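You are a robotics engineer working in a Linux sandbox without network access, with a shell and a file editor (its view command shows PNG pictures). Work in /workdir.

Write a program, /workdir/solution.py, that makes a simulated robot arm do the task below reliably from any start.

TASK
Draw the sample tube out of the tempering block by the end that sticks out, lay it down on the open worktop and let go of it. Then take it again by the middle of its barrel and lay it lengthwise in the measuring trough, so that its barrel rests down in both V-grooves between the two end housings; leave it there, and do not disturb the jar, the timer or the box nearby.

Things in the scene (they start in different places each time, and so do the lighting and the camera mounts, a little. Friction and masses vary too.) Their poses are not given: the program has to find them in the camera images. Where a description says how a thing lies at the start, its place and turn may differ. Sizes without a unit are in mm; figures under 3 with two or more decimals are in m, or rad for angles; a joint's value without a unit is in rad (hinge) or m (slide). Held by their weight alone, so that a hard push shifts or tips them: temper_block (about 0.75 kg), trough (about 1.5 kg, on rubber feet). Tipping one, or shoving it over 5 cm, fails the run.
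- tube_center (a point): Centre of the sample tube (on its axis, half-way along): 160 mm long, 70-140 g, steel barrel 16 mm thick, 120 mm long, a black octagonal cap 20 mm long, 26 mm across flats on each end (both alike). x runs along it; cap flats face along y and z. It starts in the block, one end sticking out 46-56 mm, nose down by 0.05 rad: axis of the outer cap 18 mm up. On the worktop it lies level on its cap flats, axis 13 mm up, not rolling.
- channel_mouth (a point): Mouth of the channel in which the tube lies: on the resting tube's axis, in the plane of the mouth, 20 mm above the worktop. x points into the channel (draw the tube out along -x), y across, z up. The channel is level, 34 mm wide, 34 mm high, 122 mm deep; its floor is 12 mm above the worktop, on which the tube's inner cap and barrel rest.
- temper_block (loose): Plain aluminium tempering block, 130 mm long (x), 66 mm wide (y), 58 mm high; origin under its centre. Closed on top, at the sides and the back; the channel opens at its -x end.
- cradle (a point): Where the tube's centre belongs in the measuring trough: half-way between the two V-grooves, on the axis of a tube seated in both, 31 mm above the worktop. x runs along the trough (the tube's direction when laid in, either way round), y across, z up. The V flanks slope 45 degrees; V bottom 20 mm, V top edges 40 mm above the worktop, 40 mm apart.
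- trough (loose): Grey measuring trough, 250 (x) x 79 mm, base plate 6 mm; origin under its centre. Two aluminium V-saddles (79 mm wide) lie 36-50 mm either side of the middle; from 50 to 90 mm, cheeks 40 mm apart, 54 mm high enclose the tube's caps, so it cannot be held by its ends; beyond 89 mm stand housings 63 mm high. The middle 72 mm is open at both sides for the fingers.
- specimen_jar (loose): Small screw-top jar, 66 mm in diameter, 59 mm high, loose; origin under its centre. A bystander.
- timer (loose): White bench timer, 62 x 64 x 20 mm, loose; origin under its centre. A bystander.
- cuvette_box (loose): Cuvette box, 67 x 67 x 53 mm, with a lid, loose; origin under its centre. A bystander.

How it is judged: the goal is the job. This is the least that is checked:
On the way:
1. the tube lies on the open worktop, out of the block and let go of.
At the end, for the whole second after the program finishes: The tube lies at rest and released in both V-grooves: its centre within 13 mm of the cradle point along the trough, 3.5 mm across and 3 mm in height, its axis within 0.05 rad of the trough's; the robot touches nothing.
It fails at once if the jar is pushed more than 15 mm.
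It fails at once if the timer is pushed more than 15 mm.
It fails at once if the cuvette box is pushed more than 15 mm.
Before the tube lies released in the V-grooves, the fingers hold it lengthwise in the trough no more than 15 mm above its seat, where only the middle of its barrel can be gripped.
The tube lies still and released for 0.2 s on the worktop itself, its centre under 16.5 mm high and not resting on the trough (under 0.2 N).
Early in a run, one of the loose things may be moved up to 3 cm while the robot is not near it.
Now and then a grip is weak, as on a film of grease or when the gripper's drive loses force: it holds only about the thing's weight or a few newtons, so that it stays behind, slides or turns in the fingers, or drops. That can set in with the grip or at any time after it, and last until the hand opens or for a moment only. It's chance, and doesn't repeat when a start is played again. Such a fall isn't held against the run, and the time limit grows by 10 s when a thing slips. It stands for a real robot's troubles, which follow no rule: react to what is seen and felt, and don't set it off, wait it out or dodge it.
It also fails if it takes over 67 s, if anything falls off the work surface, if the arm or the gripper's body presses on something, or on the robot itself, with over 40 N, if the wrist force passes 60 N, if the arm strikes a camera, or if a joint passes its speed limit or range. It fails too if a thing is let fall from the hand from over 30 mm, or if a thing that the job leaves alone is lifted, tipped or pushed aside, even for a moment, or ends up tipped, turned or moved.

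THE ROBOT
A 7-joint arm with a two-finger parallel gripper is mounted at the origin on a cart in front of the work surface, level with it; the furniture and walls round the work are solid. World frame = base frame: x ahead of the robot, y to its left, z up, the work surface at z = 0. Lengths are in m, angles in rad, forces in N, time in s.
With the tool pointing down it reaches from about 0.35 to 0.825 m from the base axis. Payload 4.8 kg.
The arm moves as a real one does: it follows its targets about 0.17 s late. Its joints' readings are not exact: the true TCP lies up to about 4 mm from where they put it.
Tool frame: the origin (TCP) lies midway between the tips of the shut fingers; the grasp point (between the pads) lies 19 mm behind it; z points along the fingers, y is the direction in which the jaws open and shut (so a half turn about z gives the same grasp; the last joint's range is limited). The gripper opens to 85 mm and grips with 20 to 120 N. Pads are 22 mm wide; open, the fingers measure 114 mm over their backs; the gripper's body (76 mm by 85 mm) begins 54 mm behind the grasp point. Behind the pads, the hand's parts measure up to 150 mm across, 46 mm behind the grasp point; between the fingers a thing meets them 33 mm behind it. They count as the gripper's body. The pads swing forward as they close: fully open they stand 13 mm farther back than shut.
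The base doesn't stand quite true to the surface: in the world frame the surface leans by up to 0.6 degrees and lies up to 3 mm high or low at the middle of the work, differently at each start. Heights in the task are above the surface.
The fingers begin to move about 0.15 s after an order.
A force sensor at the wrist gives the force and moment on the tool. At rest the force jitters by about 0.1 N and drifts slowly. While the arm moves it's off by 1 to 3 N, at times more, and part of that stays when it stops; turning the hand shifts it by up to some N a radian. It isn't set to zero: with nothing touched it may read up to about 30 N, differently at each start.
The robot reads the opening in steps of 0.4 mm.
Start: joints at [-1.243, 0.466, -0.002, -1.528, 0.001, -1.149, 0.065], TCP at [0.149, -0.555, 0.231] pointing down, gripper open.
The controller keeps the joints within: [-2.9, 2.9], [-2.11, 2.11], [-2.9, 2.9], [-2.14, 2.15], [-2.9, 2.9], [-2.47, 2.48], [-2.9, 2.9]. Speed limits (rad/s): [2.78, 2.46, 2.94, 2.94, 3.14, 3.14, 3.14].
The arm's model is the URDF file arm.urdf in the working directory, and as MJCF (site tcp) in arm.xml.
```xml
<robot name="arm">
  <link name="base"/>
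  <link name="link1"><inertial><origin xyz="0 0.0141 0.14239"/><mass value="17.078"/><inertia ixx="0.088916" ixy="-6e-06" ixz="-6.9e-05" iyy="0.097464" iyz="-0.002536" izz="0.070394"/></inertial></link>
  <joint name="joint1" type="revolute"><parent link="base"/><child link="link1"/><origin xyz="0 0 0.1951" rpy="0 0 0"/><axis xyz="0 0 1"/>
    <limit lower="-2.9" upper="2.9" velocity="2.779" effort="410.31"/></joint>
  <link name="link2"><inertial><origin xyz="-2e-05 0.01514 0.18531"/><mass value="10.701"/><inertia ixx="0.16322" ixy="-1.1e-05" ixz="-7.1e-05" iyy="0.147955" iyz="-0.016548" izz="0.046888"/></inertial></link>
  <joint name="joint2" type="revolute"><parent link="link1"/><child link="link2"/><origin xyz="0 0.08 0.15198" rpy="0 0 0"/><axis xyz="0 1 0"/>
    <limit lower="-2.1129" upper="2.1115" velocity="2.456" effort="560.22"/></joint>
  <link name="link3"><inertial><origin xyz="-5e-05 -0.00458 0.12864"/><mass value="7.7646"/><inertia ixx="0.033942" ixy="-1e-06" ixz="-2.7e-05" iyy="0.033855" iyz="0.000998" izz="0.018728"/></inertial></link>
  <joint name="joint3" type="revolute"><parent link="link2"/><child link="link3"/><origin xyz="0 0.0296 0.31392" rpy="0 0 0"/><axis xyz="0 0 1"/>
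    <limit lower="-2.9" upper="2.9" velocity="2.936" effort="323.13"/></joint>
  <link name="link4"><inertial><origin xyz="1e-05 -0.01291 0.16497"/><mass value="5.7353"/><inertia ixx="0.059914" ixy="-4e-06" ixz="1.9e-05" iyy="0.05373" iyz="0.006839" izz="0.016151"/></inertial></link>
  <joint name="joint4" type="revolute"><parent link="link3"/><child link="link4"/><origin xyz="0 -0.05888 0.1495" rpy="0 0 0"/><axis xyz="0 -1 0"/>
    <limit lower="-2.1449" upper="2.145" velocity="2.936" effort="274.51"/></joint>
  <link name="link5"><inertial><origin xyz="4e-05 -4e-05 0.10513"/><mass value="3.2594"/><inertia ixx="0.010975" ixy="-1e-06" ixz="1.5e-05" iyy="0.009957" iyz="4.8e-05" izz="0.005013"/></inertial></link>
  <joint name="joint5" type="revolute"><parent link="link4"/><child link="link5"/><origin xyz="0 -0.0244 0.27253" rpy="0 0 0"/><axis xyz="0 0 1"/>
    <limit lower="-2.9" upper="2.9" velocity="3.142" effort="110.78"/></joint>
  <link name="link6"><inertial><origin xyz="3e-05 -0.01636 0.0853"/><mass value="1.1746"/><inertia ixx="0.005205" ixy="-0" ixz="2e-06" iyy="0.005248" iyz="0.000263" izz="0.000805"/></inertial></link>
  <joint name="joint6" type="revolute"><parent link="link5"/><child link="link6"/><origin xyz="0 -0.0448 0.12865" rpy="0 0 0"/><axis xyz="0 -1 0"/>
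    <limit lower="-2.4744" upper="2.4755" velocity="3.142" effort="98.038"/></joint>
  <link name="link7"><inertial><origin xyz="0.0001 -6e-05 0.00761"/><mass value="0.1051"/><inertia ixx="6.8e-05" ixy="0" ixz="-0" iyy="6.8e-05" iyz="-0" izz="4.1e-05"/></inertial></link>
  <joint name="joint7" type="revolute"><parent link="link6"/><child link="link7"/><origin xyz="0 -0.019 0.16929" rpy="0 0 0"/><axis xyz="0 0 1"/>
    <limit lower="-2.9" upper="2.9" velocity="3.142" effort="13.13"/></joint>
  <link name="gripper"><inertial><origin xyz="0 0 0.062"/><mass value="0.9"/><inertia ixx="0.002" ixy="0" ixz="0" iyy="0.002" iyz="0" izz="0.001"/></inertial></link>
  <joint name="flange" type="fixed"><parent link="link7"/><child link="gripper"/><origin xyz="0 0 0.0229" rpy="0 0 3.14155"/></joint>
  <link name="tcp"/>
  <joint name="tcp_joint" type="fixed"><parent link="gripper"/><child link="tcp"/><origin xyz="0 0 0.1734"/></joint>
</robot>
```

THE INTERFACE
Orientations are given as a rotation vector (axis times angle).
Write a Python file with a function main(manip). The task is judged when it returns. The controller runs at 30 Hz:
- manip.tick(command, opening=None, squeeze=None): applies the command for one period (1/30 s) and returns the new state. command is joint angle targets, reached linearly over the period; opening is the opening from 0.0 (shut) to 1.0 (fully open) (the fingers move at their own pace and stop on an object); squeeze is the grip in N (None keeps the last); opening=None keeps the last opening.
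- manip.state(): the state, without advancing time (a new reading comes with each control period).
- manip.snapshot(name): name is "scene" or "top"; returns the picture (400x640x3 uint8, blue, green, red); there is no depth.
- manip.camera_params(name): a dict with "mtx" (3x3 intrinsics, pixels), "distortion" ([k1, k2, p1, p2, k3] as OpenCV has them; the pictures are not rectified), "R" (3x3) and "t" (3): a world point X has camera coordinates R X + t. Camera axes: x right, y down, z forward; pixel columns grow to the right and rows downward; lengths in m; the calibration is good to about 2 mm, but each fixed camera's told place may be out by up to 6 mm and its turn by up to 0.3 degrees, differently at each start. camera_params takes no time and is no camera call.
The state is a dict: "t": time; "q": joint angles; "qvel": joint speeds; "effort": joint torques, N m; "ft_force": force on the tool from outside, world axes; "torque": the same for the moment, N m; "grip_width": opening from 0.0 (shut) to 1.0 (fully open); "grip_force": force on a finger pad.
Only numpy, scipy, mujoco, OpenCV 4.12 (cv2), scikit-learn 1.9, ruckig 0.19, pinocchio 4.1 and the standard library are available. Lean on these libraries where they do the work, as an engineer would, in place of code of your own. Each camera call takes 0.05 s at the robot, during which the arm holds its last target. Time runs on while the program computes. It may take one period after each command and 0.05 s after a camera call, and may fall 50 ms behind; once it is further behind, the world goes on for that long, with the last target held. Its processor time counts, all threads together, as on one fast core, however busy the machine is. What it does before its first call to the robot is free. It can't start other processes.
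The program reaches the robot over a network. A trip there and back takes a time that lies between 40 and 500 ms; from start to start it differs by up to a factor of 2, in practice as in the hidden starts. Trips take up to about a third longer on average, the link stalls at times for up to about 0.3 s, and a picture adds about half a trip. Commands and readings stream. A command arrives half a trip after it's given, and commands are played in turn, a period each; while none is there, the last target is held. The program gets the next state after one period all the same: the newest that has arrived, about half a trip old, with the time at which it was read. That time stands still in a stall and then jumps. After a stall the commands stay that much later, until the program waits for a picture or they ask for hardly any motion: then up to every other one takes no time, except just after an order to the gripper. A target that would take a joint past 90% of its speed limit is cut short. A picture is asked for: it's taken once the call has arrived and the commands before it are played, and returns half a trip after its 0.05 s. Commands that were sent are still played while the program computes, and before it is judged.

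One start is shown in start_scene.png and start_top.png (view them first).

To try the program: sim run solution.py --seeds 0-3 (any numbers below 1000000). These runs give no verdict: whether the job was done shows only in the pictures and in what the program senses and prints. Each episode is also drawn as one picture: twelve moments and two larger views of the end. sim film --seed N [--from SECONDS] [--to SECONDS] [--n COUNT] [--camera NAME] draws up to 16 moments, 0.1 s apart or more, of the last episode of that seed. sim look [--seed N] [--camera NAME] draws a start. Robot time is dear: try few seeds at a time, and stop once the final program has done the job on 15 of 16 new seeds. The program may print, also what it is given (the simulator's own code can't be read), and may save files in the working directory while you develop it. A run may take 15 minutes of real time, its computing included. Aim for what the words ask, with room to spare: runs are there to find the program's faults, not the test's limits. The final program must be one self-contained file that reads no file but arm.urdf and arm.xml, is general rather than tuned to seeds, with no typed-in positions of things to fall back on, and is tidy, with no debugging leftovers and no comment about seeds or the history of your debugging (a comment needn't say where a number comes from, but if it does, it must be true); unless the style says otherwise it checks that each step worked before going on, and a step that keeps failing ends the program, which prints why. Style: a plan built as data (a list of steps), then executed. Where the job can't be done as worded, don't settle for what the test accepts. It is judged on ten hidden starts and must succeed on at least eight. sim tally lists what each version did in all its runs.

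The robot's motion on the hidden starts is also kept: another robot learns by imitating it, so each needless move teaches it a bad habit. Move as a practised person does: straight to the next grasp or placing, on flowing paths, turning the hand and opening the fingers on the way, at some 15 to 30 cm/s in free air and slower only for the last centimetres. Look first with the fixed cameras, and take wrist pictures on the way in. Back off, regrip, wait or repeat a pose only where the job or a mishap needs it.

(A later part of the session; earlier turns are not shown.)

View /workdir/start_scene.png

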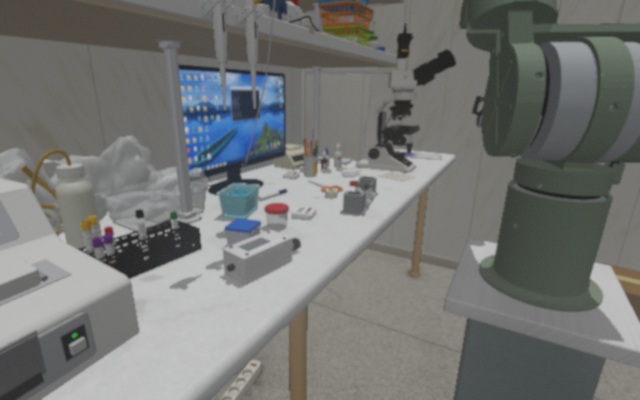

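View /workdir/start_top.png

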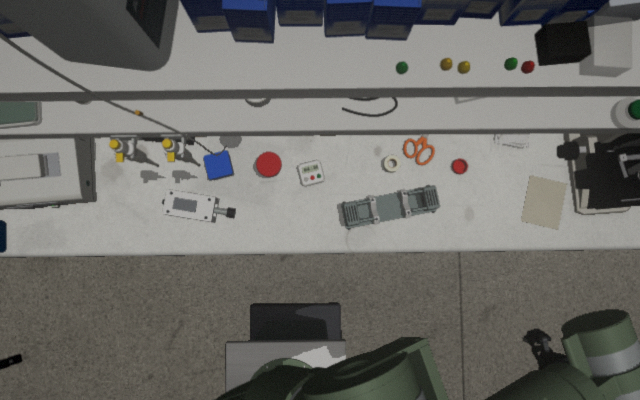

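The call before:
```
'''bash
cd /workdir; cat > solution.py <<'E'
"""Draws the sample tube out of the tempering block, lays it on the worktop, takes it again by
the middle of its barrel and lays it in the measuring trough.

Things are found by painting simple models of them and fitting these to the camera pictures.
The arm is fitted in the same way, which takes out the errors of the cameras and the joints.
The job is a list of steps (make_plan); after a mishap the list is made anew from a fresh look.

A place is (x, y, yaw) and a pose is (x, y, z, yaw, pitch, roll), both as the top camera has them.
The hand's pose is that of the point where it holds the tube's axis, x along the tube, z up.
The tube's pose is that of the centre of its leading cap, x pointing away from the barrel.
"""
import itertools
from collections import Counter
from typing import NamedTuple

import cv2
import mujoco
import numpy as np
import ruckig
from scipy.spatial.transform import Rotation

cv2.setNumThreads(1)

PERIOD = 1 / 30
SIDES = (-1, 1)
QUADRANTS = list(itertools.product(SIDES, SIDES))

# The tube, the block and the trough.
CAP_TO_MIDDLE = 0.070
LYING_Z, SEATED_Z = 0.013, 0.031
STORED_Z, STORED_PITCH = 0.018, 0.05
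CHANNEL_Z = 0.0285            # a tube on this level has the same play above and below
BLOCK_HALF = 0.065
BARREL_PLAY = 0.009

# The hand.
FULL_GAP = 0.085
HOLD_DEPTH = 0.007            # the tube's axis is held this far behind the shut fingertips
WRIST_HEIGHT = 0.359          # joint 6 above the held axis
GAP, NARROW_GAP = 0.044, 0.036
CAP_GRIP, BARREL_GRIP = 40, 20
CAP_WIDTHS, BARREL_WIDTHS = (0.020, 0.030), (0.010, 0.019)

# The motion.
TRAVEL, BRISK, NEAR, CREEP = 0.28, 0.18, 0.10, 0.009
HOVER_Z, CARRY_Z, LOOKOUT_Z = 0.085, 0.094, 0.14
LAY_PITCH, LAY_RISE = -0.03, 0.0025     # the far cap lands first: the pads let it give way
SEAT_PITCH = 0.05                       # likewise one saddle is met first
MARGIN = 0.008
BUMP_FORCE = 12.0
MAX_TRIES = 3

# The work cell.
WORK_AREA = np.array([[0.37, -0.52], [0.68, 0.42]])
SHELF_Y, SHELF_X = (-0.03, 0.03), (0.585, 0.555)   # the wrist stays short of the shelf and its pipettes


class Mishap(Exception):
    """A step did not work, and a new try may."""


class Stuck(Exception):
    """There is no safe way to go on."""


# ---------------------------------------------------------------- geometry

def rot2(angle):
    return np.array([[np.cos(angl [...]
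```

```text
0 [0.846 0.737 0.783 0.679 0.834 0.824] 0.39 0.047 0.0009 0.45 free 0.48
1 [0.707 0.762 0.722 0.571 0.869 0.902] 0.397 0.052 0.0004 0.47 free 0.56
2 [0.774 0.739 0.752 0.553 0.804 0.768] 0.396 0.05 0.0016 0.39 free 0.49
3 [0.787 0.736 0.786 0.66  0.874 0.892] 0.389 0.054 0.0 0.43 free 0.49
4 [0.864 0.518 0.769 0.695 0.799 0.935] 0.388 0.05 -0.0004 0.49 free 0.59
5 [0.691 0.741 0.704 0.667 0.812 0.899] 0.397 0.054 -0.0004 0.45 free 0.55
6 [0.722 0.788 0.627 0.653 0.816 0.929] 0.393 0.045 0.0018 0.39 free 0.55
7 [0.807 0.809 0.728 0.77  0.834 0.924] 0.386 0.054 0.0014 0.33 free 0.32
8 [0.807 0.76  0.739 0.641 0.822 0.922] 0.397 0.047 0.0008 0.36 free 0.53
9 [0.277 0.638 0.722 0.645 0.838 0.37 ] 0.401 0.106 -0.0126 0.38 free 0.43
10 [0.763 0.667 0.731 0.591 0.891 0.946] 0.393 0.05 -0.0014 0.41 free 0.62
11 [0.819 0.725 0.683 0.631 0.833 0.839] 0.398 0.054 0.0021 0.45 free 0.49
12 [0.529 0.485 0.467 0.432 0.712 0.876] 0.4 0.049 -0.0014 0.44 free 0.54
13 [0.712 0.733 0.686 0.599 0.895 0.923] 0.391 0.054 0.0014 0.39 free 0.54
14 [0.74  0.166 0.769 0.728 0.855 0.875] 0.397 0.049 -0.0001 0.40 free 0.58
15 [0.735 0.177 0.747 0.69  0.799 0.945] 0.396 0.05 -0.0012 0.33 free 0.61
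16 [0.665 0.738 0.735 0.681 0.845 0.874] 0.397 0.048 -0.0007 0.35 free 0.54
17 [0.654 0.777 0.671 0.586 0.838 0.897] 0.394 0.053 -0.0008 0.35 free 0.49
18 [0.708 0.797 0.714 0.64  0.861 0.915] 0.4 0.046 0.0013 0.41 free 0.53
19 [0.7   0.705 0.677 0.67  0.858 0.921] 0.398 0.052 0.0006 0.35 free 0.57
20 [0.632 0.689 0.773 0.655 0.815 0.908] 0.388 0.053 -0.0018 0.35 free 0.6
21 [0.662 0.744 0.696 0.55  0.832 0.895] 0.393 0.049 0.0013 0.29 free 0.58
22 [0.754 0.734 0.764 0.675 0.833 0.913] 0.388 0.05 0.0009 0.32 free 0.57
23 [0.789 0.459 0.742 0.69  0.827 0.911] 0.396 0.049 0.0005 0.35 free 0.56
24 [0.574 0.728 0.694 0.599 0.779 0.9  ] 0.398 0.049 0.0019 0.35 free 0.58
25 [0.813 0.705 0.755 0.744 0.857 0.869] 0.398 0.055 -0.0004 0.32 free 0.49
26 [0.761 0.695 0.756 0.702 0.856 0.891] 0.395 0.047 0.0005 0.36 free 0.5
27 [0.647 0.76  0.725 0.575 0.828 0.909] 0.394 0.046 0.0014 0.55 free 0.52
28 [0.735 0.762 0.794 0.758 0.863 0.893] 0.399 0.055 -0.0001 0.44 free 0.51
29 [0.72  0.781 0.688 0.564 0.887 0.92 ] 0.389 0.054 -0.0014 0.38 free 0.53
30 [0.524 0.518 0.562 0.536 0.787 0.901] 0.399 0.045 0.002 0.39 free 0.5
31 [0.772 0.218 0.758 0.669 0.799 0.819] 0.265 0.049 0.0004 0.42 free 0.56
32 [0.777 0.727 0.732 0.726 0.779 0.907] 0.389 0.048 0.0004 0.33 free 0.59
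33 [0.826 0.526 0.764 0.778 0.842 0.884] 0.383 0.05 0.0001 0.38 free 0.6
34 [0.779 0.708 0.765 0.601 0.862 0.922] 0.387 0.051 0.001 0.33 free 0.6
35 [0.796 0.745 0.651 0.395 0.826 0.828] 0.407 0.054 -0.001 0.29 free 0.45
36 [0.716 0.781 0.676 0.598 0.845 0.918] 0.398 0.049 0.0009 0.35 free 0.54
37 [0.822 0.74  0.66  0.617 0.787 0.909] 0.397 0.051 0.0004 0.35 free 0.59
38 [0.794 0.608 0.615 0.505 0.799 0.875] 0.394 0.045 -0.0018 0.43 free 0.47
39 [0.771 0.706 0.706 0.663 0.845 0.903] 0.391 0.049 0.0003 0.35 free 0.59
40 [0.768 0.634 0.762 0.677 0.853 0.85 ] 0.398 0.049 0.0014 0.36 free 0.52
41 [0.84  0.791 0.684 0.625 0.872 0.923] 0.396 0.048 -0.0008 0.33 free 0.51
42 [0.781 0.712 0.69  0.688 0.846 0.852] 0.4 0.055 0.0017 0.38 free 0.4
43 [0.75  0.751 0.804 0.67  0.845 0.913] 0.387 0.05 -0.0013 0.41 free 0.6
44 [0.842 0.717 0.734 0.743 0.877 0.908] 0.392 0.053 0.0011 0.33 free 0.56
45 [0.823 0.755 0.683 0.646 0.85  0.847] 0.398 0.049 0.001 0.32 free 0.55
46 [0.734 0.681 0.756 0.73  0.842 0.948] 0.398 0.046 -0.001 0.39 free 0.51
47 [0.476 0.46  0.422 0.371 0.735 0.866] 0.396 0.044 0.0013 0.40 free 0.48
48 [0.723 0.765 0.68  0.733 0.866 0.833] 0.395 0.048 0.0018 0.29 free 0.41
49 [0.752 0.748 0.698 0.642 0.851 0.873] 0.395 0.049 -0.0015 0.32 free 0.59
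50 [0.854 0.711 0.691 0.652 0.751 0.782] 0.388 0.053 0.0006 0.32 free 0.37
51 [0.78  0.806 0.806 0.735 0.838 0.902] 0.392 0.048 -0.0007 0.26 free 0.52
52 [0.833 0.734 0.75  0.623 0.885 0.912] 0.394 0.049 0.001 0.33 free 0.59
53 [0.45  0.528 0.336 0.3   0.725 0.863] 0.395 0.051 0.0017 0.39 free 0.53
54 [0.753 0.777 0.664 0.565 0.809 0.956] 0.396 0.054 -0.0004 0.31 free 0.53
55 [0.701 0.763 0.702 0.753 0.826 0.893] 0.403 0.052 0.0018 0.34 free 0.51
56 [0.842 0.786 0.718 0.663 0.856 0.865] 0.393 0.05 0.0005 0.33 free 0.59
57 [0.727 0.778 0.667 0.586 0.823 0.869] 0.397 0.051 -0.0005 0.36 free 0.54
```

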